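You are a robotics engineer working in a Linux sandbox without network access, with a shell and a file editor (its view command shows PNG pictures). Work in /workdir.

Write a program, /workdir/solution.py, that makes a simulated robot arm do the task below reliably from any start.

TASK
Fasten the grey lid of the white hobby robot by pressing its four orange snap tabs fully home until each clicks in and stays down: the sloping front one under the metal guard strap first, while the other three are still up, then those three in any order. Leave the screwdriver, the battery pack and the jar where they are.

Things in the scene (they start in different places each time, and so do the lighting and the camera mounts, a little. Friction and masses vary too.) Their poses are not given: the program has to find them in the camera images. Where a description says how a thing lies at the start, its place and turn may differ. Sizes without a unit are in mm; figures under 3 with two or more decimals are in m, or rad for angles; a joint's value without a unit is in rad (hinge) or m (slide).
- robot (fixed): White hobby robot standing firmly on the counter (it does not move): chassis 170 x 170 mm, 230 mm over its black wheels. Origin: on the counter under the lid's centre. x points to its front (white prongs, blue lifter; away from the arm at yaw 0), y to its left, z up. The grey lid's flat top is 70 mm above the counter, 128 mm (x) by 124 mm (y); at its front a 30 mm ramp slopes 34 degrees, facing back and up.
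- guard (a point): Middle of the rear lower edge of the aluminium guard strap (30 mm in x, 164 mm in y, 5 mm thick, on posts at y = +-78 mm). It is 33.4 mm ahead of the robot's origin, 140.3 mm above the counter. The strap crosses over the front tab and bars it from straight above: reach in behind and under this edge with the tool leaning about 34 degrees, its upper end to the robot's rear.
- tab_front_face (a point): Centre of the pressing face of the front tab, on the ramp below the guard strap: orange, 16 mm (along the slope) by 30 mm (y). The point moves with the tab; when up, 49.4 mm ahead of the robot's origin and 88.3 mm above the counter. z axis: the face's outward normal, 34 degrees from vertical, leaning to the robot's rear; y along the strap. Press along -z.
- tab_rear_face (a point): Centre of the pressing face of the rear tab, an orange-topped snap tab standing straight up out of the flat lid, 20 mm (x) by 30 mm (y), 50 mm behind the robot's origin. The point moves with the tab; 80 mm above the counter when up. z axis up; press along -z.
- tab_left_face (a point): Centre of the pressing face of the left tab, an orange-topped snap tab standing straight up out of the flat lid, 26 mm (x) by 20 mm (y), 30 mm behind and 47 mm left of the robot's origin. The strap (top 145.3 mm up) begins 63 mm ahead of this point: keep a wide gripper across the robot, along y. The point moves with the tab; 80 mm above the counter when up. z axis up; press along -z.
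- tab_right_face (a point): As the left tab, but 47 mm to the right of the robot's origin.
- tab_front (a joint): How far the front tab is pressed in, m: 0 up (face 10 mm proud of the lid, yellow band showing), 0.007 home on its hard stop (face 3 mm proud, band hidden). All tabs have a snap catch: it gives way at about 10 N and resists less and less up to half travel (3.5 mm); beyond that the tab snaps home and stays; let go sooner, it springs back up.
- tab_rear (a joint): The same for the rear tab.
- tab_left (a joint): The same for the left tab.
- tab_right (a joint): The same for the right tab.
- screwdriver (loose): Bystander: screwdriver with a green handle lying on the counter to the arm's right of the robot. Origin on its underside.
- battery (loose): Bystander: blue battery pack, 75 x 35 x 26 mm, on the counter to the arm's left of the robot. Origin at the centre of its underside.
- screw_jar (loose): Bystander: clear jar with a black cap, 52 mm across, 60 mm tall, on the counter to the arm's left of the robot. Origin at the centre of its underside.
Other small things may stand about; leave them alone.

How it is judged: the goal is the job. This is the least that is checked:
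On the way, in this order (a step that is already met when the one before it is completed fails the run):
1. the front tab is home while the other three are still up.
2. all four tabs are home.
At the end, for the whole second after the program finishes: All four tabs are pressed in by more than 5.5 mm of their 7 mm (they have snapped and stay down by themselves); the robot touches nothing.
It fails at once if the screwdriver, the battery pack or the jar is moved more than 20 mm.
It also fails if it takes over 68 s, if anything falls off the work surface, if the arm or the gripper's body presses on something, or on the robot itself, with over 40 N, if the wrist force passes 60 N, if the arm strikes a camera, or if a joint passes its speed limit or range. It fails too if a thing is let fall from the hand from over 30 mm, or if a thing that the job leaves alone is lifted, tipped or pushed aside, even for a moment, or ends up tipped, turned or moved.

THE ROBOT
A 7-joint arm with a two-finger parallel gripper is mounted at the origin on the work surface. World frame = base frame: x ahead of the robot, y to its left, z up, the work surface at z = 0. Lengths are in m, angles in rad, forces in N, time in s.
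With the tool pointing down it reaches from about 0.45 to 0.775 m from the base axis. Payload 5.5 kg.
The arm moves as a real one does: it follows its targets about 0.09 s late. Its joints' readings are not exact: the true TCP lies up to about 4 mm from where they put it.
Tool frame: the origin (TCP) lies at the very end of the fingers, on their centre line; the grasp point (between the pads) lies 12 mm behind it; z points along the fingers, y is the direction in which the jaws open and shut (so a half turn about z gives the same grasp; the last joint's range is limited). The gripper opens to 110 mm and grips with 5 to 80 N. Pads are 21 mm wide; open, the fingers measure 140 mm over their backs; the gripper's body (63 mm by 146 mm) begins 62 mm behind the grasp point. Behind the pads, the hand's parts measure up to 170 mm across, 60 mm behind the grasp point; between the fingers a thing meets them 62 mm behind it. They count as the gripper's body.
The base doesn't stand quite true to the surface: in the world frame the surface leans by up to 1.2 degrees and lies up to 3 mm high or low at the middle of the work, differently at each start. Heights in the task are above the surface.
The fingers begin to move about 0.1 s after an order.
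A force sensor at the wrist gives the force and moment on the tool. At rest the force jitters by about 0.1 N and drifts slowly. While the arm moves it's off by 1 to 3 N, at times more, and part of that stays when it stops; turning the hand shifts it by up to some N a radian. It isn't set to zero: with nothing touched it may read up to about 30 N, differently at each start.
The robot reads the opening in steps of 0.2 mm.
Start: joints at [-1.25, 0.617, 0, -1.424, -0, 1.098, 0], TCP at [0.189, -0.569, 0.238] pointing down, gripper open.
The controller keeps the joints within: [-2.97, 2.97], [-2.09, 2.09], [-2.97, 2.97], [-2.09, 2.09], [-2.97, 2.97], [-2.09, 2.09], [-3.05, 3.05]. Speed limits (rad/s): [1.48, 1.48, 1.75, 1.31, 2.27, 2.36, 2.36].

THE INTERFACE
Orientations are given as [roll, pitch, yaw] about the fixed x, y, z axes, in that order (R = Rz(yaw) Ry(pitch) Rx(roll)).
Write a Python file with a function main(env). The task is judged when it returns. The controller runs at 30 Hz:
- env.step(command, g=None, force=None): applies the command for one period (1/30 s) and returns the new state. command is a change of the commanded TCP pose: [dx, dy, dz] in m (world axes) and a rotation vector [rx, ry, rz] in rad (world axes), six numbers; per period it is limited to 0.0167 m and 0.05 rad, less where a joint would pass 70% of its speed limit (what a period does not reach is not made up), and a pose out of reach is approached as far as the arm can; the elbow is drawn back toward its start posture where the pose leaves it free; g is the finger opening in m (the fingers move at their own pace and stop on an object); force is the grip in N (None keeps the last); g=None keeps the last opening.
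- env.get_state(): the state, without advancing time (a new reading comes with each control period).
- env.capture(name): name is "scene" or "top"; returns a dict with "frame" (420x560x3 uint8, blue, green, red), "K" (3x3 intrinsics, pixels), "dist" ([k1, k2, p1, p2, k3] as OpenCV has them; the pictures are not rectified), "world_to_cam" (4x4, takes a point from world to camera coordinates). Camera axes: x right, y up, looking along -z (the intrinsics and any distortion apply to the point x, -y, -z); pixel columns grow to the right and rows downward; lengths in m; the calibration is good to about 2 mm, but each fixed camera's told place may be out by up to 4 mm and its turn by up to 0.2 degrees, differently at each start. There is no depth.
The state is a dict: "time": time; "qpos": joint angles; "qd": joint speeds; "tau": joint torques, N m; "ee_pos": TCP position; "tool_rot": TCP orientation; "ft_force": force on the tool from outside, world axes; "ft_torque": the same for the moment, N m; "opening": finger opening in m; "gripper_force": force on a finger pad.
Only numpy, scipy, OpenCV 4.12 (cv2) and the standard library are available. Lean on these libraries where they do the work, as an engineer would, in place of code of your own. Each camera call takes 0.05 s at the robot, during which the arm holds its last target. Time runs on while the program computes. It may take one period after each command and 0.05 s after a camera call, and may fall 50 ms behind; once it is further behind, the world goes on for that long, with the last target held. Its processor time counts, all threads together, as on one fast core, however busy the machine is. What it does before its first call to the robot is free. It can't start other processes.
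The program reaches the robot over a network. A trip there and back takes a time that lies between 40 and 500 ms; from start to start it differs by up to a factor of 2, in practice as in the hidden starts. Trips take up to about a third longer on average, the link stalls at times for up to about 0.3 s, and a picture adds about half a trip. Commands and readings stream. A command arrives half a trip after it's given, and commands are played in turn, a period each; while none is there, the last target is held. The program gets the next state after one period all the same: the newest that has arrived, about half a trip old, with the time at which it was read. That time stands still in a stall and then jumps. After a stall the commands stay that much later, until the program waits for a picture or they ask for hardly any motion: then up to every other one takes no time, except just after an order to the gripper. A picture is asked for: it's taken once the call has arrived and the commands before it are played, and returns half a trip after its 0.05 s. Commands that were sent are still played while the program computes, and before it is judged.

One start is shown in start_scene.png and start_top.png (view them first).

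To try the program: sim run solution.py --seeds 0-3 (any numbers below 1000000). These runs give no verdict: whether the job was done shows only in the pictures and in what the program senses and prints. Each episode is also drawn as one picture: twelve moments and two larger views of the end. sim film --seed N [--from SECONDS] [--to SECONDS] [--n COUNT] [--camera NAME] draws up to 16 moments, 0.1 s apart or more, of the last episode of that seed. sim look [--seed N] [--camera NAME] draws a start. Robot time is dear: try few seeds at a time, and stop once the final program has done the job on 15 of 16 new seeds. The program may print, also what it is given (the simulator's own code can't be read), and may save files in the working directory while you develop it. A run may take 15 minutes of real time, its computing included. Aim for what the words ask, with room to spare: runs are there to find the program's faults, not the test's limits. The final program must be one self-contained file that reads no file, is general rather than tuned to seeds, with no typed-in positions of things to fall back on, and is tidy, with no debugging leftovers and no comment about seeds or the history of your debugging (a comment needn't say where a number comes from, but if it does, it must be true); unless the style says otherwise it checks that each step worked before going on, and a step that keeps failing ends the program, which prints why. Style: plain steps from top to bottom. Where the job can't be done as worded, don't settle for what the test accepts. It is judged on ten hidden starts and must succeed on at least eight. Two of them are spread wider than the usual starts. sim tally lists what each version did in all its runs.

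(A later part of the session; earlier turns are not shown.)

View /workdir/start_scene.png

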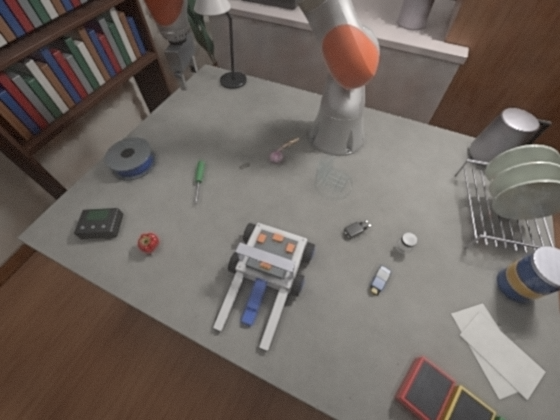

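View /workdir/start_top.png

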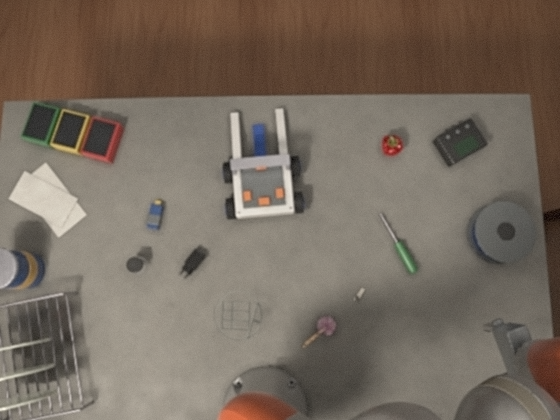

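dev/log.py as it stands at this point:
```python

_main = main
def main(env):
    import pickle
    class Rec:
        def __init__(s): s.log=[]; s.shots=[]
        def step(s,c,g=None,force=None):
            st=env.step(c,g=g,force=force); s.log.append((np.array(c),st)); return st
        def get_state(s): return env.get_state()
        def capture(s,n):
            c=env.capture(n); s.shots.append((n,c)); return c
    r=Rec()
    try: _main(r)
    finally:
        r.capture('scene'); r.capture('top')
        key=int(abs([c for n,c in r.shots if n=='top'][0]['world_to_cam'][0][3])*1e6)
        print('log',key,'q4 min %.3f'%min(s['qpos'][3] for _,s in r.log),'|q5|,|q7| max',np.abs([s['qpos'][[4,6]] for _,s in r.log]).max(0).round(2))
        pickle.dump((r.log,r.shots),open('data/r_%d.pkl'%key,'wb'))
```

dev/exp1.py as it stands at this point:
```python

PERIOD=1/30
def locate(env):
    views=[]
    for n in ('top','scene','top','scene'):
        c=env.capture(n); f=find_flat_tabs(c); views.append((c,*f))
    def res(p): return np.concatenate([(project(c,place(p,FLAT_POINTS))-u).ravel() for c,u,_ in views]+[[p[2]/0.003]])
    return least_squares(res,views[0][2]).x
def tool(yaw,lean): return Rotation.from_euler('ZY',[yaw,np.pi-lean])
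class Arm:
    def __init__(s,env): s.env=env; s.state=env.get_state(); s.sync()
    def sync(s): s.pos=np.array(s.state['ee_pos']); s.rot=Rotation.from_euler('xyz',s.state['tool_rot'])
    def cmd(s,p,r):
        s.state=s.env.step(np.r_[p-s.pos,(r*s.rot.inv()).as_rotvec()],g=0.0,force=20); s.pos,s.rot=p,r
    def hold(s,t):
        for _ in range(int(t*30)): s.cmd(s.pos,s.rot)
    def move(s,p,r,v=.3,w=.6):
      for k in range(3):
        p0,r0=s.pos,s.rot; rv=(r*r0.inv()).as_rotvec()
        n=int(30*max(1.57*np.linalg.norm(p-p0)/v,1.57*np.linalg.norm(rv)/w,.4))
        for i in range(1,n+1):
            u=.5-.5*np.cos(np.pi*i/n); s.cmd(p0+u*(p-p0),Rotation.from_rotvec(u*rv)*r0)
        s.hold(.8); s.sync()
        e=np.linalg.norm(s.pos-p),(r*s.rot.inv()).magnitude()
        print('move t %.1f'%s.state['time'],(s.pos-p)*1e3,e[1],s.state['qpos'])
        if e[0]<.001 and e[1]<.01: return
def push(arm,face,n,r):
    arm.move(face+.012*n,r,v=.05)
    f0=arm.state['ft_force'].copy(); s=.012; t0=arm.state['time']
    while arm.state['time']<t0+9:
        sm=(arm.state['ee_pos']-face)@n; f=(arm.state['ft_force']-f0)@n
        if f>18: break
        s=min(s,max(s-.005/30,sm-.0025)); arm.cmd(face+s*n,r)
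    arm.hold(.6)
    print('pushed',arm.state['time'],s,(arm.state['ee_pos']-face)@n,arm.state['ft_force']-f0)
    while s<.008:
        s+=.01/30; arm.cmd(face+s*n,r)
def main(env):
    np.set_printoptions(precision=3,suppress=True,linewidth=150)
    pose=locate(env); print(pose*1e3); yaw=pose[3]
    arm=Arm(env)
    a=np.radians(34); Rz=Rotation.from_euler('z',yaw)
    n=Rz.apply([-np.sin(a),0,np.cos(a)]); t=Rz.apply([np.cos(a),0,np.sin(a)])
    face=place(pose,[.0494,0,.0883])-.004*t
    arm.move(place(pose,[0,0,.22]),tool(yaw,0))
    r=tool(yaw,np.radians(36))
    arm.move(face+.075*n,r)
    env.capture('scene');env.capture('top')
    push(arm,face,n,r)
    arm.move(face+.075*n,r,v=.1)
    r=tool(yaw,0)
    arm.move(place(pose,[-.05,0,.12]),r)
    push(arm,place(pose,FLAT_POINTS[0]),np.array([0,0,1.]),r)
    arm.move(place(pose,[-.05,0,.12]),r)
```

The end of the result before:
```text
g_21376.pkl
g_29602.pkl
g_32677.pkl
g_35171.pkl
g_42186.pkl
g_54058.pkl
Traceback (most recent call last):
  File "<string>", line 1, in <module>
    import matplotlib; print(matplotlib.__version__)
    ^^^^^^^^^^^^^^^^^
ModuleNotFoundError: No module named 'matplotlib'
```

```bash
cd /workdir; cat > dev/log.py <<'E'

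_main = main
def main(env):
    import pickle
    class Rec:
        def __init__(s): s.f=None; s.q=[]
        def put(s,x): pickle.dump(x,s.f); s.f.flush()
        def step(s,c,g=None,force=None):
            st=env.step(c,g=g,force=force); s.put(('step',np.array(c),st)); s.q.append(st['qpos']); return st
        def get_state(s): return env.get_state()
        def capture(s,n):
            c=env.capture(n)
            if s.f is None:
                key=int(abs(c['world_to_cam'][0][3])*1e6); s.f=open('data/r_%d.pkl'%key,'wb'); print('log',key)
            s.put(('shot',n,c)); return c
    r=Rec()
    _main(r)
    r.capture('scene'); r.capture('top')
    if r.q: print('|q| max',np.abs(r.q).max(0).round(3))
E
cat > dev/rd.py <<'E'
import pickle,numpy as np
np.set_printoptions(precision=2,suppress=True,linewidth=170)
def load(k):
    f=open(f'data/r_{k}.pkl','rb');o=[]
    while 1:
        try:o.append(pickle.load(f))
        except Exception:break
    return [x[1:] for x in o if x[0]=='step'],[x[1:] for x in o if x[0]=='shot']
E
sed -i 's/s-.005\/30,sm-.0025/s-(.005 if s>.004 else .0015)\/30,sm-.0025/; s/t0+9/t0+14/; s/if f>18/if f>14/' dev/exp1.py
cat dev/head.py dev/exp1.py dev/log.py > dev/run.py; sim run dev/run.py --seeds 1
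```

```text
seed 1: ran (33.79 s)
  peaks (forces smoothed over 0.04 s; joint_speed as a share of its limit): {'wrist_N': 26.99, 'joint_speed': 0.41}
  printed:
    log 21376
    [608.448 164.82   -6.019 851.965]
    move t 7.0 [-0.002  0.007  0.001] 7.293940220350332e-06 [ 0.136  0.719  0.209 -1.331 -0.153  1.108 -0.488]
    move t 9.4 [ 0.004 -0.008 -0.001] 5.824619044801673e-06 [-0.373  0.766  0.612 -1.82   0.227  0.218 -1.062]
    move t 12.5 [-0.     0.007  0.002] 1.3658913134184191e-05 [-0.278  0.899  0.562 -1.734  0.195  0.151 -1.041]
    pushed 18.275 -0.001300000000000018 -0.0010129960572456279 [-13.795 -11.041  20.2  ]
    move t 21.0 [-0.007 -0.004 -0.006] 1.23601925312628e-05 [-0.382  0.77   0.624 -1.82   0.187  0.216 -1.026]
    move t 23.5 [0.005 0.003 0.003] 1.4893480055317902e-05 [ 0.19   0.764  0.04  -1.534 -0.037  0.844 -0.608]
    move t 25.1 [-0.003 -0.007 -0.001] 1.8352193540186044e-05 [ 0.203  0.81   0.021 -1.538 -0.021  0.795 -0.619]
    pushed 30.0417 -5.0000000000018095e-05 0.00047634223474722626 [-6.223 -1.326 21.322]
    move t 32.1 [-0.006  0.005 -0.001] 2.204283505103155e-05 [ 0.216  0.764  0.002 -1.534 -0.002  0.844 -0.633]
    |q| max [1.25  0.929 0.627 1.919 0.233 1.112 1.063]
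seed 1 drawn, picture: /workdir/pics/film_8_1.png
1 run
```

```bash
cd /workdir; cat > dev/p1.py <<'E'
import sys;sys.path.insert(0,'dev')
from rd import *
from scipy.spatial.transform import Rotation as R
import cv2
st,sh=load(21376)
T=np.array([s['time'] for _,s in st]);P=np.array([s['ee_pos'] for _,s in st]);F=np.array([s['ft_force'] for _,s in st])
C=P[0]+np.cumsum([c[:3] for c,_ in st],0)
pose=np.array([.608448,.16482,-.006019]);Rz=R.from_euler('z',.851965);a=np.radians(34)
for t0,t1,face,B in((12.4,19.2,[.0494,0,.0883],Rz*R.from_euler('y',-a)),(25,31,[-.05,0,.08],Rz)):
    i0=np.searchsorted(T,t0);o=Rz.apply(face)+pose
    for i in range(i0,np.searchsorted(T,t1),2): print('%.2f'%T[i],'cmd %.2f'%(B.inv().apply(C[i]-o)[2]*1e3),B.inv().apply(P[i]-o)*1e3,B.inv().apply(F[i]-F[i0]))
ims=[cv2.resize(c['frame'][y:y+130,x:x+130],None,fx=5,fy=5,interpolation=cv2.INTER_CUBIC) for (n,c),(x,y) in zip([sh[4],sh[6]],[(270,190),(270,190)])]
cv2.imwrite('a.png',np.hstack(ims))
E
python3 dev/p1.py
```

View /workdir/a.png

```text
12.40 cmd 12.00 [-4.    0.01 12.  ] [0. 0. 0.]
12.47 cmd 12.00 [-4.01  0.01 12.  ] [ 0.12  0.13 -0.  ]
12.54 cmd 12.00 [-3.99  0.01 12.  ] [-0.06  0.21 -0.23]
12.61 cmd 11.67 [-4.  0. 12.] [ 0.23  0.23 -0.07]
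12.68 cmd 11.34 [-4.  0. 12.] [ 0.31  0.04 -0.07]
12.74 cmd 11.00 [-3.97  0.03 11.86] [0.04 0.15 0.38]
12.81 cmd 10.67 [-3.99  0.02 11.58] [ 0.16  0.4  -0.1 ]
12.87 cmd 10.34 [-4.   -0.   11.31] [ 0.1   0.21 -0.27]
12.94 cmd 10.00 [-4.01  0.   10.93] [ 0.3   0.13 -0.21]
13.01 cmd 9.67 [-4.01 -0.   10.6 ] [-0.04  0.1   0.12]
13.07 cmd 9.34 [-4.    0.   10.27] [ 0.47  0.59 -0.08]
13.14 cmd 9.00 [-4.   -0.    9.93] [0.44 0.31 0.1 ]
13.21 cmd 8.67 [-4.01  0.    9.6 ] [0.35 0.35 0.36]
13.27 cmd 8.34 [-4.   -0.    9.31] [ 0.53  0.42 -0.38]
13.34 cmd 8.00 [-4.   -0.    8.93] [ 0.57  0.36 -0.24]
13.41 cmd 7.67 [-4.01  0.    8.6 ] [ 0.    0.19 -0.14]
13.47 cmd 7.34 [-4.01  0.    8.26] [0.26 0.44 0.07]
13.54 cmd 7.00 [-4.01  0.    7.93] [ 0.46  0.32 -0.16]
13.61 cmd 6.67 [-4.01  0.    7.6 ] [ 0.35  0.07 -0.26]
13.67 cmd 6.34 [-4.    0.    7.31] [ 0.54  0.06 -0.27]
13.74 cmd 6.00 [-4.01 -0.    6.93] [ 0.42  0.03 -0.1 ]
13.81 cmd 5.67 [-4.  -0.   6.6] [ 0.14  0.14 -0.54]
13.88 cmd 5.34 [-4.   -0.01  6.28] [-0.46  0.86  7.49]
13.94 cmd 5.00 [-4.   -0.01  6.01] [-0.94  1.66  9.04]
14.00 cmd 4.67 [-4.   -0.02  5.73] [-0.64  1.47  8.36]
14.07 cmd 4.34 [-4.   -0.02  5.35] [-0.31  1.58  7.23]
14.14 cmd 4.00 [-4.01 -0.01  5.01] [-0.61  1.48  6.34]
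14.20 cmd 3.90 [-4.01 -0.01  4.71] [-0.14  1.11  5.23]
14.27 cmd 3.80 [-4.   -0.01  4.36] [-0.31  0.91  4.25]
14.34 cmd 3.70 [-4.01 -0.01  4.06] [-0.15  1.14  3.39]
14.41 cmd 3.60 [-4.01 -0.01  3.92] [-0.33  1.09  2.72]
14.47 cmd 3.50 [-4.01  0.    3.81] [-0.26  0.99  2.3 ]
14.54 cmd 3.40 [-4.01  0.01  3.7 ] [0.03 0.91 2.28]
14.61 cmd 3.30 [-4.01  0.    3.6 ] [-0.14  1.    2.04]
14.68 cmd 3.20 [-4.01  0.    3.5 ] [-0.13  0.67  1.27]
14.74 cmd 3.10 [-4.01  0.    3.4 ] [-0.07  0.73  1.69]
14.81 cmd 3.00 [-4.01  0.01  3.29] [-0.15  0.47  0.79]
14.88 cmd 2.90 [-4.01 -0.    3.19] [0.13 0.54 0.56]
14.94 cmd 2.80 [-4.01  0.01  3.08] [0.04 0.82 0.28]
15.01 cmd 2.70 [-4.01  0.01  2.98] [-0.01  0.35  0.06]
15.07 cmd 2.60 [-4.    0.    2.88] [ 0.39  0.43 -0.34]
15.14 cmd 2.50 [-4.01  0.    2.78] [ 0.16  0.27 -0.08]
15.21 cmd 2.40 [-4.   -0.    2.68] [-0.1   0.33 -0.09]
15.28 cmd 2.30 [-4.    0.01  2.58] [ 0.03  0.69 -0.26]
15.34 cmd 2.20 [-4.    0.    2.48] [ 0.06  0.2  -0.53]
15.41 cmd 2.10 [-4.01 -0.    2.38] [ 0.07  0.2  -0.23]
15.47 cmd 2.00 [-4.01  0.    2.28] [ 0.01  0.21 -0.15]
15.53 cmd 1.90 [-4.01  0.    2.19] [ 0.05  0.33 -0.36]
15.61 cmd 1.80 [-4.01  0.    2.08] [ 0.17  0.32 -0.27]
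15.68 cmd 1.70 [-4.01 -0.    1.99] [ 0.04  0.29 -0.1 ]
15.74 cmd 1.60 [-4.   -0.    1.93] [ 0.09  0.47 -0.23]
15.81 cmd 1.50 [-4.01 -0.    1.85] [ 0.3   0.43 -0.3 ]
15.88 cmd 1.40 [-4.01  0.    1.75] [-0.06  0.31 -0.28]
15.94 cmd 1.30 [-4.   -0.    1.62] [ 0.12  0.22 -0.09]
16.01 cmd 1.20 [-3.99 -0.    1.48] [-0.12  0.36  0.  ]
16.07 cmd 1.10 [-4.01  0.    1.38] [-0.15  0.59 -0.06]
16.14 cmd 1.00 [-4.01  0.    1.27] [-0.15  0.47 -0.23]
16.21 cmd 0.90 [-4.   -0.01  1.17] [-0.26  0.34 -0.03]
16.27 cmd 0.80 [-4.    0.    1.07] [ 0.1   0.39 -0.08]
16.34 cmd 0.70 [-4.   -0.    0.97] [-0.03  0.29 -0.13]
16.41 cmd 0.60 [-4.01 -0.    0.87] [0.03 0.46 0.29]
16.48 cmd 0.50 [-4.01 -0.    0.77] [-0.08  0.45 -0.09]
16.54 cmd 0.40 [-4.01  0.    0.67] [-0.02  0.5   0.18]
16.61 cmd 0.30 [-4.01  0.    0.57] [ 0.05  0.48 -0.06]
16.68 cmd 0.20 [-4.01 -0.    0.47] [-0.16  0.53 -0.1 ]
16.74 cmd 0.10 [-4.01 -0.    0.37] [ 0.39  0.4  -0.06]
16.81 cmd 0.00 [-4.    0.    0.28] [0.21 0.64 0.  ]
16.88 cmd -0.10 [-4.01  0.    0.18] [-0.1   0.44 -0.  ]
16.94 cmd -0.20 [-4.   -0.    0.08] [0.19 0.46 0.19]
17.01 cmd -0.30 [-4.02  0.01 -0.02] [-0.    0.43  0.01]
17.07 cmd -0.40 [-4.01  0.   -0.12] [-0.19  0.21 -0.13]
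17.13 cmd -0.50 [-4.   -0.   -0.21] [0.05 0.61 0.21]
17.21 cmd -0.60 [-4.01  0.   -0.32] [ 0.26  0.8  -0.02]
17.27 cmd -0.70 [-4.01 -0.   -0.42] [0.3  0.71 0.24]
17.34 cmd -0.80 [-4.    0.   -0.52] [-0.2   0.42 -0.34]
17.41 cmd -0.90 [-4.01 -0.   -0.62] [-0.08  0.57 -0.08]
17.48 cmd -1.00 [-4.01 -0.01 -0.71] [0.09 0.86 2.52]
17.54 cmd -1.10 [-4.   -0.01 -0.78] [-0.43  1.28  6.3 ]
17.61 cmd -1.20 [-4.   -0.02 -0.84] [-0.97  1.97 10.26]
17.68 cmd -1.30 [-4.   -0.03 -0.9 ] [-1.65  2.45 14.62]
17.74 cmd -1.30 [-4.   -0.04 -0.95] [-1.76  3.02 18.61]
17.81 cmd -1.30 [-4.01 -0.04 -1.01] [-2.28  3.54 23.4 ]
17.88 cmd -1.30 [-4.01 -0.04 -1.03] [-2.91  3.86 25.42]
17.94 cmd -1.30 [-4.01 -0.05 -1.03] [-2.56  3.94 25.64]
18.01 cmd -1.30 [-4.01 -0.06 -1.02] [-2.62  3.93 25.56]
18.07 cmd -1.30 [-4.02 -0.07 -1.02] [-2.53  3.87 25.87]
18.14 cmd -1.30 [-4.02 -0.08 -1.02] [-3.18  3.59 25.81]
18.20 cmd -1.30 [-4.03 -0.1  -1.02] [-2.95  3.66 26.14]
18.27 cmd -1.30 [-4.04 -0.11 -1.01] [-3.19  3.32 26.24]
18.34 cmd -0.63 [-4.03 -0.11 -1.01] [-3.    3.49 26.3 ]
18.41 cmd 0.04 [-4.04 -0.11 -1.01] [-3.23  3.29 26.29]
18.47 cmd 0.70 [-4.03 -0.11 -0.84] [-1.68  1.89 13.62]
18.54 cmd 1.37 [-4.02 -0.04 -0.4 ] [ 0.4   0.5  -0.18]
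18.61 cmd 2.04 [-4.01 -0.01  0.19] [ 0.32  0.39 -0.48]
18.68 cmd 2.70 [-4.01 -0.    0.84] [ 0.02  0.02 -0.4 ]
18.74 cmd 3.37 [-4.01  0.    1.5 ] [ 0.16  0.3  -0.21]
18.80 cmd 4.04 [-4.   -0.    2.09] [ 0.11  0.09 -0.44]
18.87 cmd 4.70 [-4.01  0.    2.76] [ 0.32 -0.03 -0.07]
18.94 cmd 5.37 [-4.01  0.    3.5 ] [ 0.03  0.   -0.17]
19.01 cmd 6.04 [-4.    0.    4.17] [ 0.07  0.12 -0.06]
19.07 cmd 6.70 [-4.01  0.    4.84] [-0.09 -0.05 -0.32]
19.14 cmd 7.37 [-4.01 -0.    5.51] [ 0.07 -0.04 -0.2 ]
25.01 cmd 12.00 [-0.  0. 12.] [0. 0. 0.]
25.07 cmd 12.00 [-0.01 -0.   12.  ] [0.02 0.22 0.06]
25.14 cmd 12.00 [-0.01 -0.   12.  ] [-0.12  0.24  0.04]
25.21 cmd 11.67 [-0. -0. 12.] [-0.14  0.3   0.07]
25.27 cmd 11.34 [ 0. -0. 12.] [-0.3   0.26  0.24]
25.34 cmd 11.00 [ 0.01 -0.01 11.88] [-0.08  0.33 -0.02]
25.41 cmd 10.67 [ 0.01 -0.01 11.6 ] [-0.23  0.26 -0.24]
25.48 cmd 10.34 [ 0.01 -0.   11.27] [ 0.08  0.4  -0.01]
25.53 cmd 10.00 [ 0.01  0.   10.97] [ 0.04  0.08 -0.38]
25.60 cmd 9.67 [ 0.01  0.   10.64] [-0.01  0.43  0.09]
25.68 cmd 9.34 [ 0.01  0.   10.27] [-0.14  0.22 -0.26]
25.74 cmd 9.00 [-0.   -0.    9.93] [-0.25  0.18 -0.03]
25.81 cmd 8.67 [0.  0.  9.6] [-0.08  0.6   0.13]
25.88 cmd 8.34 [0.01 0.   9.27] [0.31 0.42 0.1 ]
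25.93 cmd 8.00 [0.   0.   8.97] [0.05 0.59 0.24]
26.01 cmd 7.67 [0.01 0.   8.6 ] [ 0.02  0.38 -0.14]
26.07 cmd 7.34 [ 0.   -0.    8.27] [-0.11 -0.06  0.07]
26.14 cmd 7.00 [0.   0.   7.94] [-0.44  0.06 -0.37]
26.21 cmd 6.67 [ 0.01 -0.02  7.7 ] [-2.08  1.82 10.06]
26.27 cmd 6.34 [ 0.02 -0.01  7.49] [-2.44  1.86  9.65]
26.34 cmd 6.00 [ 0.01 -0.01  7.16] [-2.06  1.95  8.6 ]
26.41 cmd 5.67 [ 0.01 -0.01  6.8 ] [-2.35  1.77  7.22]
26.47 cmd 5.34 [ 0.01 -0.    6.49] [-1.89  1.8   6.15]
26.54 cmd 5.00 [ 0.   -0.    6.08] [-1.7   1.47  4.87]
26.61 cmd 4.67 [-0.    0.    5.72] [-1.52  1.37  3.78]
26.68 cmd 4.34 [-0.01  0.    5.36] [-1.31  0.99  3.24]
26.73 cmd 4.00 [-0.    0.01  5.05] [-1.2   1.01  2.38]
26.80 cmd 3.90 [-0.02  0.01  4.68] [-1.17  0.76  1.4 ]
26.80 cmd 3.80 [-0.02  0.01  4.68] [-1.17  0.76  1.4 ]
26.94 cmd 3.70 [-0.01  0.01  4.03] [-0.29  0.51 -0.34]
27.00 cmd 3.60 [-0.01  0.01  3.96] [-0.22 -0.02 -0.11]
27.07 cmd 3.50 [0.01 0.   3.9 ] [ 0.04  0.39 -0.08]
27.14 cmd 3.40 [0.   0.   3.74] [-0.32  0.33 -0.27]
27.20 cmd 3.30 [0.  0.  3.6] [-0.31  0.21 -0.07]
27.27 cmd 3.20 [ 0.   -0.    3.47] [-0.03  0.18 -0.23]
27.34 cmd 3.10 [0.01 0.01 3.37] [-0.06  0.25 -0.09]
27.40 cmd 3.00 [ 0.   -0.    3.28] [-0.04  0.26 -0.23]
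27.48 cmd 2.90 [0.   0.01 3.17] [-0.1   0.44  0.01]
27.53 cmd 2.80 [0.   0.   3.08] [-0.15  0.57 -0.28]
27.61 cmd 2.70 [ 0.   -0.    2.97] [-0.15  0.19 -0.14]
27.68 cmd 2.60 [0.   0.   2.87] [-0.34  0.08 -0.16]
27.73 cmd 2.50 [ 0.   -0.    2.78] [-0.41  0.41 -0.22]
27.81 cmd 2.40 [0.   0.   2.67] [-0.17  0.57  0.1 ]
27.88 cmd 2.30 [0.   0.   2.57] [-0.32  0.53 -0.37]
27.94 cmd 2.20 [0.   0.01 2.46] [0.06 0.48 0.02]
28.01 cmd 2.10 [-0.   -0.    2.37] [-0.08  0.38 -0.02]
28.07 cmd 2.00 [0.01 0.   2.27] [-0.08  0.08 -0.04]
28.14 cmd 1.90 [0.01 0.   2.17] [-0.25  0.06  0.04]
28.21 cmd 1.80 [-0.    0.01  2.06] [0.15 0.24 0.11]
28.27 cmd 1.70 [0.01 0.   1.97] [-0.3   0.06 -0.09]
28.34 cmd 1.60 [0.   0.   1.87] [-0.04  0.05 -0.12]
28.41 cmd 1.50 [ 0.   -0.    1.77] [-0.02  0.03 -0.21]
28.48 cmd 1.40 [0.   0.   1.67] [-0.05 -0.02 -0.01]
28.54 cmd 1.30 [0.   0.   1.58] [-0.61 -0.03  0.01]
28.60 cmd 1.20 [ 0.  -0.   1.5] [-0.28 -0.01  0.09]
28.67 cmd 1.10 [0.01 0.   1.41] [-0.41  0.24 -0.3 ]
28.74 cmd 1.00 [0.01 0.   1.3 ] [-0.13  0.43  0.01]
28.81 cmd 0.90 [0.   0.   1.19] [-0.35 -0.1  -0.06]
28.88 cmd 0.80 [0.01 0.01 1.09] [-0.26  0.31 -0.24]
28.94 cmd 0.70 [0.01 0.   1.  ] [-0.12  0.03 -0.01]
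29.01 cmd 0.60 [ 0.01 -0.    0.9 ] [0.05 0.34 0.08]
29.07 cmd 0.50 [0.   0.   0.79] [-0.23  0.26  0.03]
29.14 cmd 0.40 [ 0.01 -0.    0.71] [-0.52  0.57  2.  ]
29.21 cmd 0.30 [ 0.01 -0.01  0.67] [-0.98  0.97  4.82]
29.27 cmd 0.20 [ 0.01 -0.01  0.63] [-1.87  1.43  7.24]
29.34 cmd 0.10 [ 0.01 -0.02  0.6 ] [-2.67  2.16 10.03]
29.41 cmd 0.00 [ 0.01 -0.02  0.57] [-3.16  2.82 13.02]
29.48 cmd -0.05 [ 0.02 -0.02  0.54] [-3.93  3.39 15.75]
29.54 cmd -0.05 [ 0.02 -0.03  0.51] [-4.56  3.49 18.73]
29.61 cmd -0.05 [ 0.03 -0.03  0.48] [-5.16  4.01 21.3 ]
29.68 cmd -0.05 [ 0.03 -0.03  0.48] [-5.42  4.12 21.2 ]
29.74 cmd -0.05 [ 0.03 -0.03  0.47] [-5.28  4.31 21.26]
29.81 cmd -0.05 [ 0.04 -0.04  0.48] [-5.38  4.33 21.31]
29.87 cmd -0.05 [ 0.03 -0.04  0.48] [-5.36  4.27 21.44]
29.93 cmd -0.05 [ 0.03 -0.03  0.48] [-5.46  4.24 21.27]
30.01 cmd -0.05 [ 0.03 -0.04  0.48] [-5.21  4.32 21.64]
30.07 cmd 0.29 [ 0.02 -0.03  0.47] [-5.25  4.06 21.6 ]
30.14 cmd 0.95 [ 0.03 -0.03  0.48] [-5.55  4.28 21.3 ]
30.21 cmd 1.62 [ 0.   -0.02  0.51] [-4.84  3.9  18.4 ]
30.27 cmd 2.29 [-0.01 -0.01  0.71] [-1.5   1.25  2.99]
30.33 cmd 2.95 [ 0.01 -0.01  1.01] [-0.27  0.5  -0.16]
30.41 cmd 3.62 [0.   0.   1.68] [ 0.22  0.38 -0.06]
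30.48 cmd 4.29 [0.   0.   2.34] [0.41 0.24 0.04]
30.54 cmd 4.95 [0.   0.   3.01] [-0.08  0.23 -0.1 ]
30.61 cmd 5.62 [-0.    0.    3.67] [0.09 0.58 0.21]
30.67 cmd 6.29 [0.   0.01 4.26] [-0.03  0.5  -0.11]
30.73 cmd 6.95 [-0.    0.    4.92] [-0.08  0.62 -0.24]
30.81 cmd 7.62 [0.   0.   5.67] [-0.47  0.28  0.29]
30.88 cmd 8.29 [-0.    0.    6.34] [-0.19  0.37 -0.16]
30.94 cmd 10.41 [0.   0.01 7.  ] [-0.17  0.29 -0.69]
```

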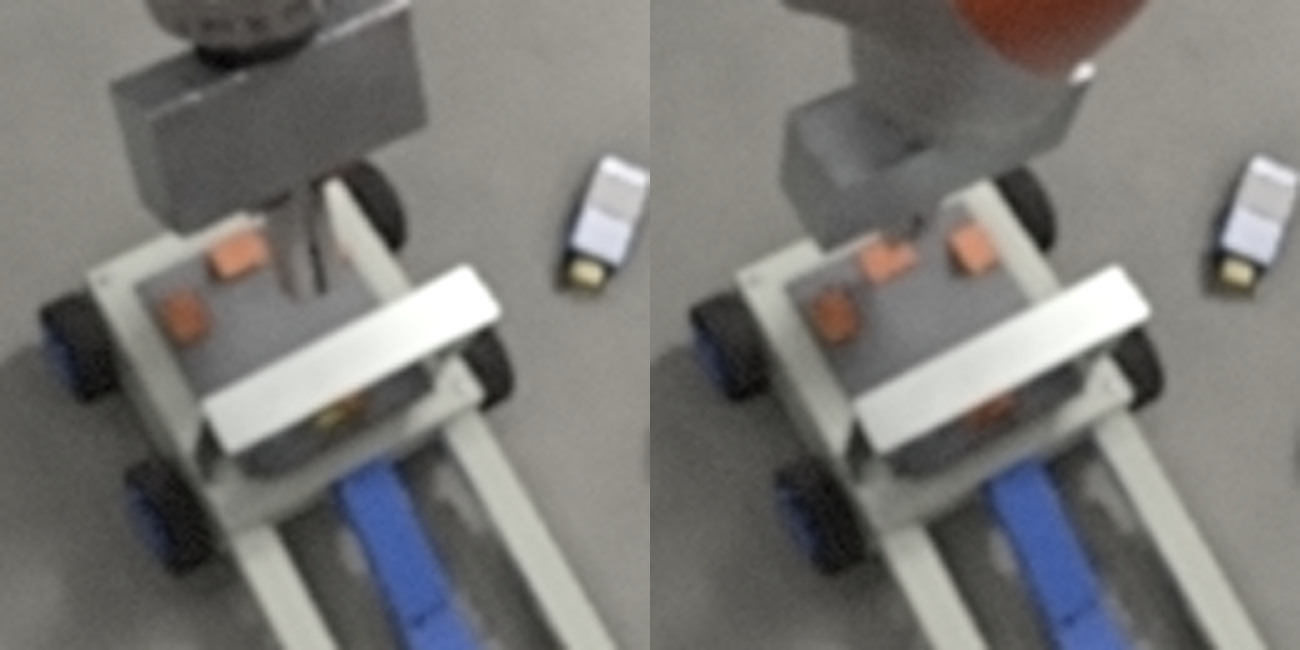

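```bash
cd /workdir; cat > solution.py <<'E'
"""Fasten the hobby robot's lid: find it with both cameras, then press its four snap tabs by feel.

Lengths are in m, angles in rad, forces in N.
"""
import itertools

import cv2
import numpy as np
from scipy.optimize import brentq
from scipy.spatial.transform import Rotation

# The hobby robot, in its own frame.
FLAT_TABS = {"rear": (-0.050, 0.0, 0.080), "left": (-0.030, 0.047, 0.080), "right": (-0.030, -0.047, 0.080)}
FLAT_POINTS = np.array(list(FLAT_TABS.values()))
FRONT_FACE = np.array([0.0494, 0.0, 0.0883])
FRONT_HALF_LENGTH = 0.008
RAMP = np.radians(34)
RAMP_NORMAL = np.array([-np.sin(RAMP), 0.0, np.cos(RAMP)])
UP_THE_RAMP = np.array([np.cos(RAMP), 0.0, np.sin(RAMP)])
GUARD_EDGE = np.array([0.0334, 0.0, 0.1403])

# The arm.
PERIOD = 1 / 30
SHOULDER = np.array([0.0, 0.0, 0.36])
WRIST_TO_TCP = 0.284
SHORTEST_SPAN = 0.417       # shoulder to wrist, with the elbow a little short of its limit
FINGER_HALF_WIDTH = 0.0105
GRIP = 20.0

# Approaching and pressing.
HOVER = 0.22                # TCP height for travelling, well over the guard strap
STANDOFF = 0.014            # a press starts this far off the tab's expected face
ENTRY = 0.070               # the way in under the strap starts this far off the front tab
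FULL_LEAN = np.radians(36)
TOUCH_FORCE = 4.0           # well under the catch's 10 N
JAM_FORCE = 16.0            # well over it
HOME_FORCE = 7.0
TRIES = 3


class StepFailed(Exception):
    """A step did not work; the message says why."""


# ---------------------------------------------------------------- seeing

def on_plane(shot, pixels, height):
    """Where the pixels lie on a level plane, as world x + iy."""
    flat = cv2.undistortPoints(pixels.reshape(-1, 1, 2), np.asarray(shot["K"]), np.asarray(shot["dist"]))[:, 0]
    to_world = np.linalg.inv(shot["world_to_cam"])
    rays = np.c_[flat[:, 0], -flat[:, 1], -np.ones(len(flat))] @ to_world[:3, :3].T
    points = to_world[:3, 3] + rays * (height - to_world[2, 3]) / rays[:, 2:]
    return points[:, 0] + 1j * points[:, 1]


def orange_spots(shot, saturation):
    """Centres (x + iy) of the orange spots near the arm that are about the size of a tab."""
    hsv = cv2.cvtColor(shot["frame"], cv2.COLOR_BGR2HSV)
    _, _, stats, pixels = cv2.connectedComponentsWithStats(cv2.inRange(hsv, (3, saturation, 60), (19, 255, 255)))
    height = FLAT_POINTS[0, 2]
    spots = on_plane(shot, pixels, height)
    across, down = (on_plane(shot, pixels + step, height) - spots for step in np.eye(2))
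    area = stats[:, cv2.CC_STAT_AREA] * np.abs((across.conj() * down).imag)
    return spots[(area > 250e-6) & (area < 1100e-6) & (np.abs(spots) < 1.0)]


def fit_flat_tabs(spots):
    """Origin, yaw and largest misfit of the hobby robot whose rear, left and right tabs are at spots."""
    model = FLAT_POINTS[:, 0] + 1j * FLAT_POINTS[:, 1]
    yaw = np.angle(np.vdot(model - model.mean(), spots))
    origins = spots - model * np.exp(1j * yaw)
    origin = origins.mean()
    return np.array([origin.real, origin.imag, 0.0]), yaw, np.abs(origins - origin).max()


def find_flat_tabs(shot):
    """The three orange spots that best match the rear, left and right tabs, or None."""
    side_to_side = np.linalg.norm(FLAT_POINTS[1] - FLAT_POINTS[2])
    best, best_misfit = None, 0.004
    for saturation in range(60, 131, 10):
        spots = orange_spots(shot, saturation)
        for left, right in itertools.permutations(spots, 2):
            if abs(abs(left - right) - side_to_side) > 0.008:
                continue
            for rear in spots:
                triple = np.array([rear, left, right])
                misfit = fit_flat_tabs(triple)[2]
                if misfit < best_misfit:
                    best, best_misfit = triple, misfit
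    return best


def locate_robot(env):
    """The hobby robot's pose, from the mean of what the two cameras see."""
    top = scene = None
    for _ in range(TRIES):
        seen = find_flat_tabs(env.capture("top"))
        top = top if seen is None else seen
        scene = find_flat_tabs(env.capture("scene"))
        if top is not None and scene is not None and np.abs(top - scene).max() < 0.025:
            return HobbyRobot(*fit_flat_tabs((top + scene) / 2)[:2])
    if top is None and scene is None:
        raise StepFailed("neither camera shows the three flat tabs")
    print("the cameras do not confirm each other; going by one alone")
    return HobbyRobot(*fit_flat_tabs(scene if top is None else top)[:2])


# ---------------------------------------------------------------- tool poses

class HobbyRobot:
    """Turns places on the hobby robot into tool poses (position, rotation) in the world."""

    def __init__(self, origin, yaw):
        self.origin, self.yaw = origin, yaw

    def tool_pose(self, point, lean=0.0):
        """Fingertips at point, jaws across the robot, the tool's upper end leaning to the rear."""
        position = self.origin + Rotation.from_euler("z", self.yaw).apply(point)
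        return position, Rotation.from_euler("ZY", [self.yaw, np.pi - lean])

    def reachable_lean(self, point):
        """The full lean, or less where it would bring the wrist too near the shoulder."""
        def spare(lean):
            position, rotation = self.tool_pose(point, lean)
            return np.linalg.norm(position - rotation.apply([0, 0, WRIST_TO_TCP]) - SHOULDER) - SHORTEST_SPAN

        if spare(FULL_LEAN) >= 0:
            return FULL_LEAN
        if spare(0.0) <= 0:
            raise StepFailed("the hobby robot stands too near the arm")
        return brentq(spare, 0.0, FULL_LEAN, xtol=1e-5)

    def front_pose(self, off, drop):
        """Fingertips `off` the front tab's face and `drop` down the slope from its centre."""
        point = FRONT_FACE + off * RAMP_NORMAL - drop * UP_THE_RAMP
        return self.tool_pose(point, self.reachable_lean(point))

    def guard_gap(self, off, drop):
        """Room between the fingers and the strap's edge in that pose."""
        position, rotation = self.front_pose(off, drop)
        return rotation.apply([-1, 0, 0]) @ (self.tool_pose(GUARD_EDGE)[0] - position) - FINGER_HALF_WIDTH

    def best_drop(self):
        """The least drop that leaves ample room at the strap; failing that, the one that shares the
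        room evenly between clearing the strap and staying on the tab."""
        def room(drop):
            return min(self.guard_gap(STANDOFF, drop), FRONT_HALF_LENGTH + FINGER_HALF_WIDTH - drop, 0.010)

        drop = max(np.arange(0.002, 0.0115, 0.001), key=room)
        if room(drop) < 0.001:
            raise StepFailed("the arm cannot lean the tool far enough to pass the guard strap")
        return drop


# ---------------------------------------------------------------- moving

class Arm:
    """Keeps track of the commanded pose, and moves it."""

    def __init__(self, env):
        self.env = env
        self.state = env.get_state()
        self.position, self.rotation = self.measured()
        self.opening = 0.0
        self.force_zero = np.zeros(3)

    def measured(self):
        return np.array(self.state["ee_pos"]), Rotation.from_euler("xyz", self.state["tool_rot"])

    def force(self):
        return np.linalg.norm(self.state["ft_force"] - self.force_zero)

    def command(self, position, rotation):
        change = np.r_[position - self.position, (rotation * self.rotation.inv()).as_rotvec()]
        self.state = self.env.step(change, g=self.opening, force=GRIP)
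        self.position, self.rotation = position, rotation

    def hold(self):
        self.command(self.position, self.rotation)

    def zero_force(self):
        readings = []
        for _ in range(8):
            self.hold()
            readings.append(self.state["ft_force"])
        self.force_zero = np.mean(readings[3:], axis=0)

    def glide(self, path, seconds):
        """Send path(0) to path(1), starting and ending smoothly."""
        for phase in np.linspace(0, np.pi, int(seconds / PERIOD) + 1)[1:]:
            self.command(*path((1 - np.cos(phase)) / 2))

    def arrived(self):
        """Wait for the arm to reach the commanded pose. If it does not, take over where it is."""
        for _ in range(int(1.5 / PERIOD)):
            self.hold()
            position, rotation = self.measured()
            if np.linalg.norm(position - self.position) < 0.0003 and (rotation * self.rotation.inv()).magnitude() < 0.004:
                return True
        self.position, self.rotation = self.measured()
        return False

    def swing_to(self, position, rotation, speed):
        """Send a move that curves round the base, so that it never cuts in closer than its ends."""
        start, end = (np.array([np.hypot(x, y), np.arctan2(y, x), z]) for x, y, z in (self.position, position))
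        first, turn = self.rotation, (rotation * self.rotation.inv()).as_rotvec()

        def path(u):
            radius, bearing, z = start + u * (end - start)
            return np.array([radius * np.cos(bearing), radius * np.sin(bearing), z]), Rotation.from_rotvec(u * turn) * first

        self.glide(path, max(np.linalg.norm(position - self.position) / speed, np.linalg.norm(turn) / 0.5, 0.4))

    def move(self, position, rotation, speed=0.08):
        for _ in range(TRIES):
            self.swing_to(position, rotation, speed)
            if self.arrived():
                return
        raise StepFailed(f"the arm does not reach {np.round(position, 3)}")

    def follow(self, path, seconds):
        self.glide(path, seconds)
        if not self.arrived():
            self.move(*path(1.0))

    def feel(self, line, end, speed, lead, limit):
        """Go along line(s), s falling to `end`, until the force passes `limit`.

        The command never runs more than `lead` ahead of the newest reading, which bounds the force
        on a rigid contact however late the readings are. Returns the last s read under the limit,
        or None if `end` was commanded without passing it.
        """
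        origin = line(0.0)[0]
        direction = (line(0.001)[0] - origin) / 0.001
        s = (self.position - origin) @ direction
        reading = (self.state["ee_pos"] - origin) @ direction
        for _ in range(int(12 / PERIOD)):
            if self.force() > limit:
                return reading
            if s <= end:
                return None
            reading = (self.state["ee_pos"] - origin) @ direction
            s = min(s, max(s - speed * PERIOD, reading - lead, end))
            self.command(*line(s))
        raise StepFailed("the arm has stopped following its commands")


# ---------------------------------------------------------------- pressing

def press(arm, line, face):
    """Press once along line(off), from the standoff and back to it.

    `face` is where an earlier try found the tab's raised face, or None. Returns the face, the
    travel from it to the hard stop, and what went wrong (None if the tab is home and stays there).
    """
    arm.zero_force()
    touch = arm.feel(line, 0.002, speed=0.008, lead=0.0015, limit=TOUCH_FORCE)
    if touch is None:
        touch = arm.feel(line, -STANDOFF, speed=0.005, lead=0.0009, limit=TOUCH_FORCE)

    travel, fault = None, "no tab was felt"
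    if touch is not None:
        face = touch if face is None else max(face, touch)
        stop = arm.feel(line, face - 0.006, speed=0.005, lead=0.001, limit=JAM_FORCE)
        if stop is None:
            stop = arm.feel(line, face - 0.010, speed=0.0015, lead=0.0005, limit=HOME_FORCE)

        # A tab that had sprung back would push on the fingers this near its raised face.
        arm.swing_to(*line(face - 0.0012), speed=0.02)
        clear = arm.arrived() and arm.force() < TOUCH_FORCE
        if stop is None:
            fault = "no hard stop was felt"
        elif (travel := face - stop) < 0.006:
            fault = f"it stopped after {1000 * travel:.1f} mm"
        else:
            fault = None if clear else "it did not stay down"

    arm.move(*line(STANDOFF), speed=0.04)
    return face, travel, fault


def fasten(arm, name, line_up):
    """Press a tab until it is home, and return how far off its expected place the face was.

    line_up(attempt) brings the fingers to the standoff and returns the line to press along.
    """
    face = None
    for attempt in range(TRIES):
        face, travel, fault = press(arm, line_up(attempt), face)
        if fault is None:
            print(f"{name} tab home: met {1000 * face:+.1f} mm off its expected height, went in {1000 * travel:.1f} mm")
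            return face
        print(f"{name} tab, try {attempt + 1}: {fault}")
    raise StepFailed(f"the {name} tab is not home after {TRIES} tries")


def fasten_front(arm, robot):
    """Reach in under the strap, press the front tab and come back out."""
    best_drop = robot.best_drop()
    wide_drop = best_drop + 0.006

    def way_in(u):
        return robot.front_pose(ENTRY + u * (STANDOFF - ENTRY), wide_drop + (1 - u) * 0.005)

    def line_up(attempt):
        """Edge up the slope, a little further on each try, and give way if the strap is felt."""
        drop = best_drop - 0.003 * attempt
        arm.zero_force()
        strap = arm.feel(lambda d: robot.front_pose(STANDOFF, d), drop - 0.001, speed=0.006, lead=0.0012, limit=TOUCH_FORCE)
        if strap is None and (not arm.arrived() or arm.force() > TOUCH_FORCE):
            strap = drop
        if strap is not None:
            print("felt the guard strap; keeping further from it")
            drop = strap + 0.002
        arm.move(*robot.front_pose(STANDOFF, drop))
        return lambda off: robot.front_pose(off, drop)

    arm.move(*way_in(0.0))
    arm.follow(way_in, 1.5)
    try:
        fasten(arm, "front", line_up)
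    finally:
        arm.move(*way_in(1.0))
        arm.follow(lambda u: way_in(1 - u), 1.0)


def fasten_flat(arm, robot, name):
    """Press one of the upright tabs from straight above."""
    def line(off):
        return robot.tool_pose(np.add(FLAT_TABS[name], [0.0, 0.0, off]))

    def line_up(_attempt):
        arm.move(*line(STANDOFF))
        return line

    robot.origin[2] += fasten(arm, name, line_up)


def main(env):
    try:
        robot = locate_robot(env)
        print(f"hobby robot at {np.round(robot.origin[:2], 3)} m, yaw {np.degrees(robot.yaw):.0f} degrees")

        arm = Arm(env)
        arm.move(*robot.tool_pose([0.0, 0.0, HOVER]), speed=0.25)
        if arm.state["opening"] > 0.003:
            raise StepFailed("the fingers did not shut")

        fasten_front(arm, robot)
        for name in FLAT_TABS:
            fasten_flat(arm, robot, name)

        arm.opening = 0.01
        arm.move(*robot.tool_pose([FLAT_POINTS[0, 0], 0.0, HOVER]), speed=0.12)
        print("all four tabs are home")
    except StepFailed as failure:
        print(f"stopped: {failure}")
E
cat > dev/geo.py <<'E'
import sys;sys.path[:0]=['.','dev']
from solution import *
from rd import load
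st,_=load(21376)
e=[]
for _,s in st[::20]:
    w=s['ee_pos']-Rotation.from_euler('xyz',s['tool_rot']).apply([0,0,WRIST_TO_TCP])-SHOULDER
    e.append(np.linalg.norm(w)-np.sqrt(.42**2+.4**2+2*.42*.4*np.cos(s['qpos'][3])))
print('span model err mm',1e3*min(e),1e3*max(e))
for r in (.46,.47,.48,.49,.5,.51,.52,.54,.56,.6):
    R=HobbyRobot(np.array([r,0,0]),0.)
    try:d=R.best_drop()
    except StepFailed as x: print(r,x);continue
    print(r,'drop',round(d*1e3),'lean',[round(np.degrees(R.reachable_lean(FRONT_FACE+s*RAMP_NORMAL-d*UP_THE_RAMP))) for s in(.07,.014,-.007)],'gap',[round(1e3*R.guard_gap(s,d),1) for s in(.014,.007,0,-.007,-.014)],'in',[round(1e3*R.guard_gap(ENTRY+u*(STANDOFF-ENTRY),d+.006+(1-u)*.005),1) for u in(.25,.5,.75,1)])
E
python3 dev/geo.py
```

```text
span model err mm -0.25990392755204095 0.1593383720276953
0.46 drop 11 lean [10, 15, 18] gap [np.float64(2.8), np.float64(1.3), np.float64(-0.0), np.float64(-1.1), np.float64(-1.9)] in [np.float64(24.4), np.float64(18.1), np.float64(12.4), np.float64(7.6)]
0.47 drop 11 lean [12, 18, 20] gap [np.float64(4.4), np.float64(3.2), np.float64(2.1), np.float64(1.3), np.float64(0.8)] in [np.float64(24.8), np.float64(18.9), np.float64(13.7), np.float64(9.3)]
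0.48 drop 11 lean [14, 20, 22] gap [np.float64(6.0), np.float64(5.0), np.float64(4.3), np.float64(3.8), np.float64(3.5)] in [np.float64(25.1), np.float64(19.6), np.float64(14.9), np.float64(11.0)]
0.49 drop 11 lean [16, 22, 25] gap [np.float64(7.7), np.float64(6.9), np.float64(6.5), np.float64(6.2), np.float64(6.3)] in [np.float64(25.4), np.float64(20.4), np.float64(16.1), np.float64(12.7)]
0.5 drop 10 lean [18, 24, 27] gap [np.float64(8.4), np.float64(8.0), np.float64(7.9), np.float64(8.0), np.float64(8.4)] in [np.float64(24.7), np.float64(20.2), np.float64(16.4), np.float64(13.5)]
0.51 drop 9 lean [20, 27, 30] gap [np.float64(9.2), np.float64(9.1), np.float64(9.3), np.float64(9.7), np.float64(10.5)] in [np.float64(24.0), np.float64(19.9), np.float64(16.6), np.float64(14.4)]
0.52 drop 8 lean [23, 29, 32] gap [np.float64(10.0), np.float64(10.2), np.float64(10.7), np.float64(11.6), np.float64(12.7)] in [np.float64(23.2), np.float64(19.6), np.float64(16.9), np.float64(15.2)]
0.54 drop 5 lean [27, 35, 36] gap [np.float64(10.7), np.float64(11.7), np.float64(12.1), np.float64(12.4), np.float64(12.6)] in [np.float64(20.3), np.float64(17.8), np.float64(16.3), np.float64(15.9)]
0.56 drop 4 lean [32, 36, 36] gap [np.float64(10.6), np.float64(10.9), np.float64(11.1), np.float64(11.4), np.float64(11.6)] in [np.float64(19.2), np.float64(17.8), np.float64(17.4), np.float64(16.6)]
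0.6 drop 4 lean [36, 36, 36] gap [np.float64(10.6), np.float64(10.9), np.float64(11.1), np.float64(11.4), np.float64(11.6)] in [np.float64(18.9), np.float64(18.1), np.float64(17.4), np.float64(16.6)]
```

```bash
cd /workdir; python3 - <<'E'
s=open('solution.py').read()
a=s.index("\n        # A tab that had sprung"); b=s.index("\n    arm.move(*line(STANDOFF), speed=0.04)")
s=s[:a]+'''        if stop is None:
            fault = "no hard stop was felt"
        elif (travel := face - stop) < 0.006:
            fault = f"it stopped after {1000 * travel:.1f} mm"
        else:
            # A tab that had sprung back would push on the fingers this near its raised face.
            arm.swing_to(*line(face - 0.0015), speed=0.02)
            fault = None if arm.arrived() and arm.force() < TOUCH_FORCE else "it did not stay down"
'''+s[b:]
open('solution.py','w').write(s)
E
cat solution.py dev/log.py > dev/run.py; sim run dev/run.py --seeds 2-4
```

```text
seed 2: ran (50.31 s)
  peaks (forces smoothed over 0.04 s; joint_speed as a share of its limit): {'wrist_N': 23.68, 'joint_speed': 0.63}
  printed:
    log 54058
    hobby robot at [0.582 0.032] m, yaw 5 degrees
    front tab home: met +5.1 mm off its expected height, went in 7.2 mm
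    rear tab home: met +2.9 mm off its expected height, went in 7.2 mm
    left tab home: met +0.9 mm off its expected height, went in 7.2 mm
    right tab home: met -1.3 mm off its expected height, went in 7.1 mm
    all four tabs are home
    |q| max [1.25  0.775 0.274 2.075 0.188 1.098 0.142]
seed 3: ran (46.8 s)
  peaks (forces smoothed over 0.04 s; joint_speed as a share of its limit): {'wrist_N': 21.04, 'joint_speed': 0.64}
  printed:
    log 29602
    hobby robot at [ 0.652 -0.029] m, yaw 5 degrees
    front tab home: met +4.1 mm off its expected height, went in 7.3 mm
    rear tab home: met +2.3 mm off its expected height, went in 7.1 mm
    left tab home: met +0.7 mm off its expected height, went in 7.2 mm
    right tab home: met -0.4 mm off its expected height, went in 7.2 mm
    all four tabs are home
    |q| max [1.25  0.899 0.242 1.876 0.18  1.159 0.203]
seed 4: ran (42.08 s)
  peaks (forces smoothed over 0.04 s; joint_speed as a share of its limit): {'wrist_N': 18.13, 'joint_speed': 0.62}
  printed:
    log 32677
    hobby robot at [ 0.634 -0.025] m, yaw 4 degrees
    front tab home: met +1.7 mm off its expected height, went in 7.3 mm
    rear tab home: met +5.3 mm off its expected height, went in 7.2 mm
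    left tab home: met -0.3 mm off its expected height, went in 7.2 mm
    right tab home: met +0.3 mm off its expected height, went in 7.2 mm
    all four tabs are home
    |q| max [1.25  0.861 0.249 1.931 0.18  1.128 0.19 ]
seed 2 drawn, picture: /workdir/pics/film_11_2.png
seed 3 drawn, picture: /workdir/pics/film_11_3.png
seed 4 drawn, picture: /workdir/pics/film_11_4.png
3 run
```

View /workdir/pics/film_11_2.png

```bash
cd /workdir; sim run dev/run.py --seeds 0,35,45,12
```

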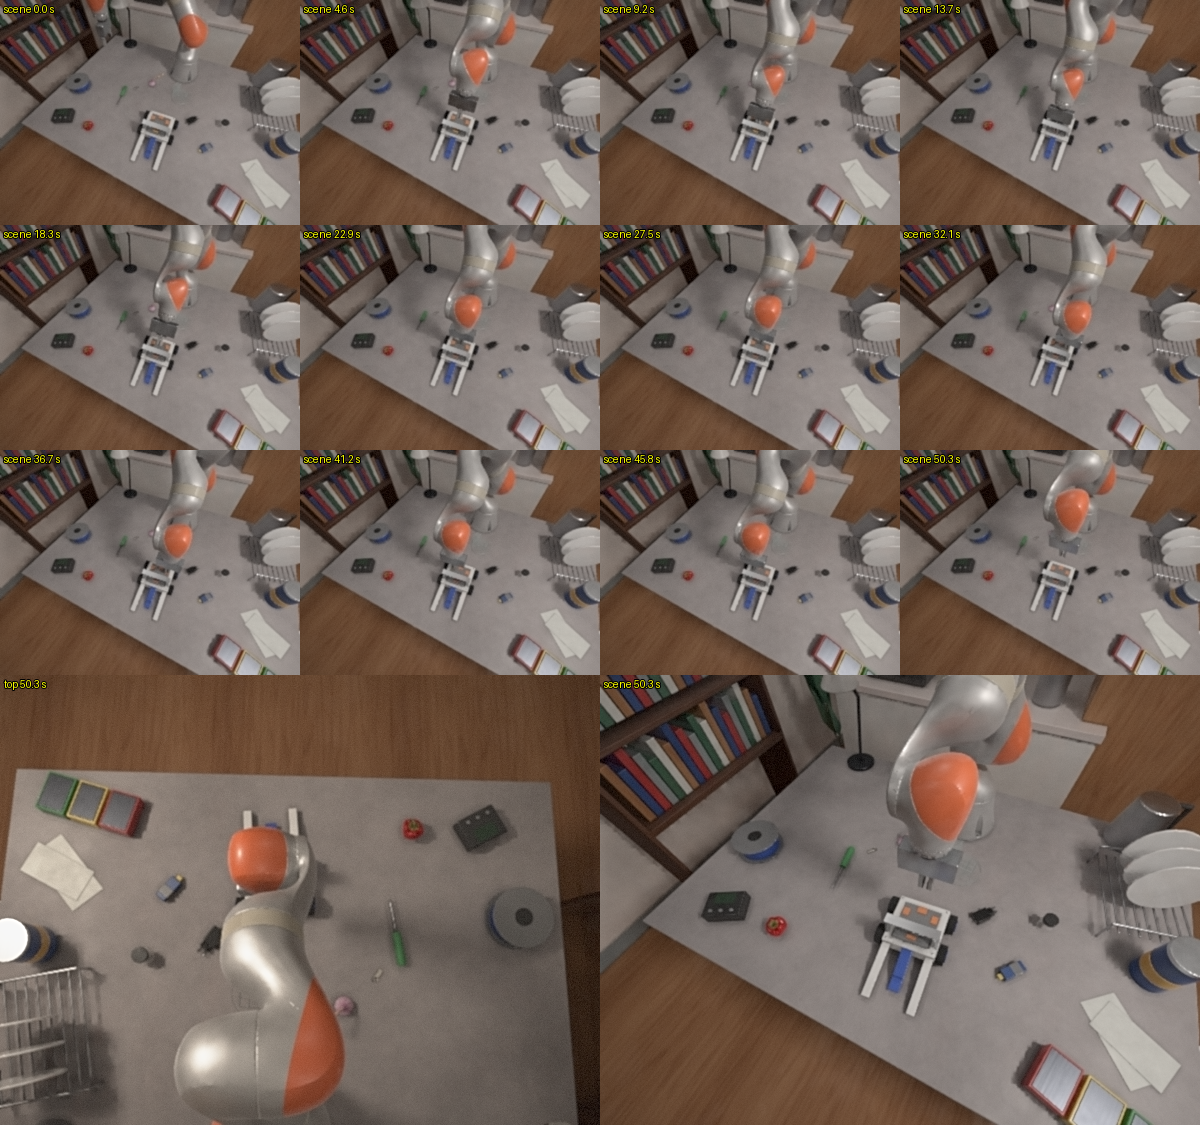

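```text
seed 0: ran (47.12 s)
  peaks (forces smoothed over 0.04 s; joint_speed as a share of its limit): {'wrist_N': 20.94, 'joint_speed': 0.45}
  printed:
    log 42186
    hobby robot at [ 0.516 -0.014] m, yaw -9 degrees
    front tab home: met +4.9 mm off its expected height, went in 7.4 mm
    rear tab home: met +5.3 mm off its expected height, went in 7.1 mm
    left tab home: met +0.6 mm off its expected height, went in 7.2 mm
    right tab home: met -1.1 mm off its expected height, went in 7.1 mm
    all four tabs are home
    |q| max [1.25  0.677 0.27  2.075 0.274 1.098 0.466]
seed 35: ran (46.58 s)
  peaks (forces smoothed over 0.04 s; joint_speed as a share of its limit): {'wrist_N': 21.35, 'joint_speed': 0.38}
  printed:
    log 21691
    hobby robot at [ 0.5  -0.02] m, yaw 8 degrees
    front tab home: met +4.5 mm off its expected height, went in 7.3 mm
    rear tab home: met +3.2 mm off its expected height, went in 7.1 mm
    left tab home: met +0.5 mm off its expected height, went in 7.1 mm
    right tab home: met -0.8 mm off its expected height, went in 7.2 mm
    all four tabs are home
    |q| max [1.25  0.663 0.314 2.075 0.17  1.098 0.277]
seed 45: ran (43.19 s)
  peaks (forces smoothed over 0.04 s; joint_speed as a share of its limit): {'wrist_N': 17.74, 'joint_speed': 0.38}
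  printed:
    log 27162
    hobby robot at [0.494 0.05 ] m, yaw 14 degrees
    front tab home: met +5.5 mm off its expected height, went in 7.3 mm
    rear tab home: met +5.0 mm off its expected height, went in 7.3 mm
    left tab home: met -0.1 mm off its expected height, went in 7.2 mm
    right tab home: met +0.1 mm off its expected height, went in 7.3 mm
    all four tabs are home
    |q| max [1.25  0.652 0.334 2.075 0.179 1.098 0.248]
seed 12: ran (47.23 s)
  peaks (forces smoothed over 0.04 s; joint_speed as a share of its limit): {'wrist_N': 19.28, 'joint_speed': 0.44}
  printed:
    log 46552
    hobby robot at [0.474 0.164] m, yaw 5 degrees
    front tab home: met +5.0 mm off its expected height, went in 7.4 mm
    rear tab home: met +0.5 mm off its expected height, went in 7.2 mm
    left tab home: met -0.1 mm off its expected height, went in 7.2 mm
    right tab home: met +0.9 mm off its expected height, went in 7.2 mm
    all four tabs are home
    |q| max [1.25  0.675 0.324 2.075 0.359 1.098 0.66 ]
seed 0 drawn, picture: /workdir/pics/film_15_0.png
seed 12 drawn, picture: /workdir/pics/film_15_12.png
seed 35 drawn, picture: /workdir/pics/film_15_35.png
seed 45 drawn, picture: /workdir/pics/film_15_45.png
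4 run
```

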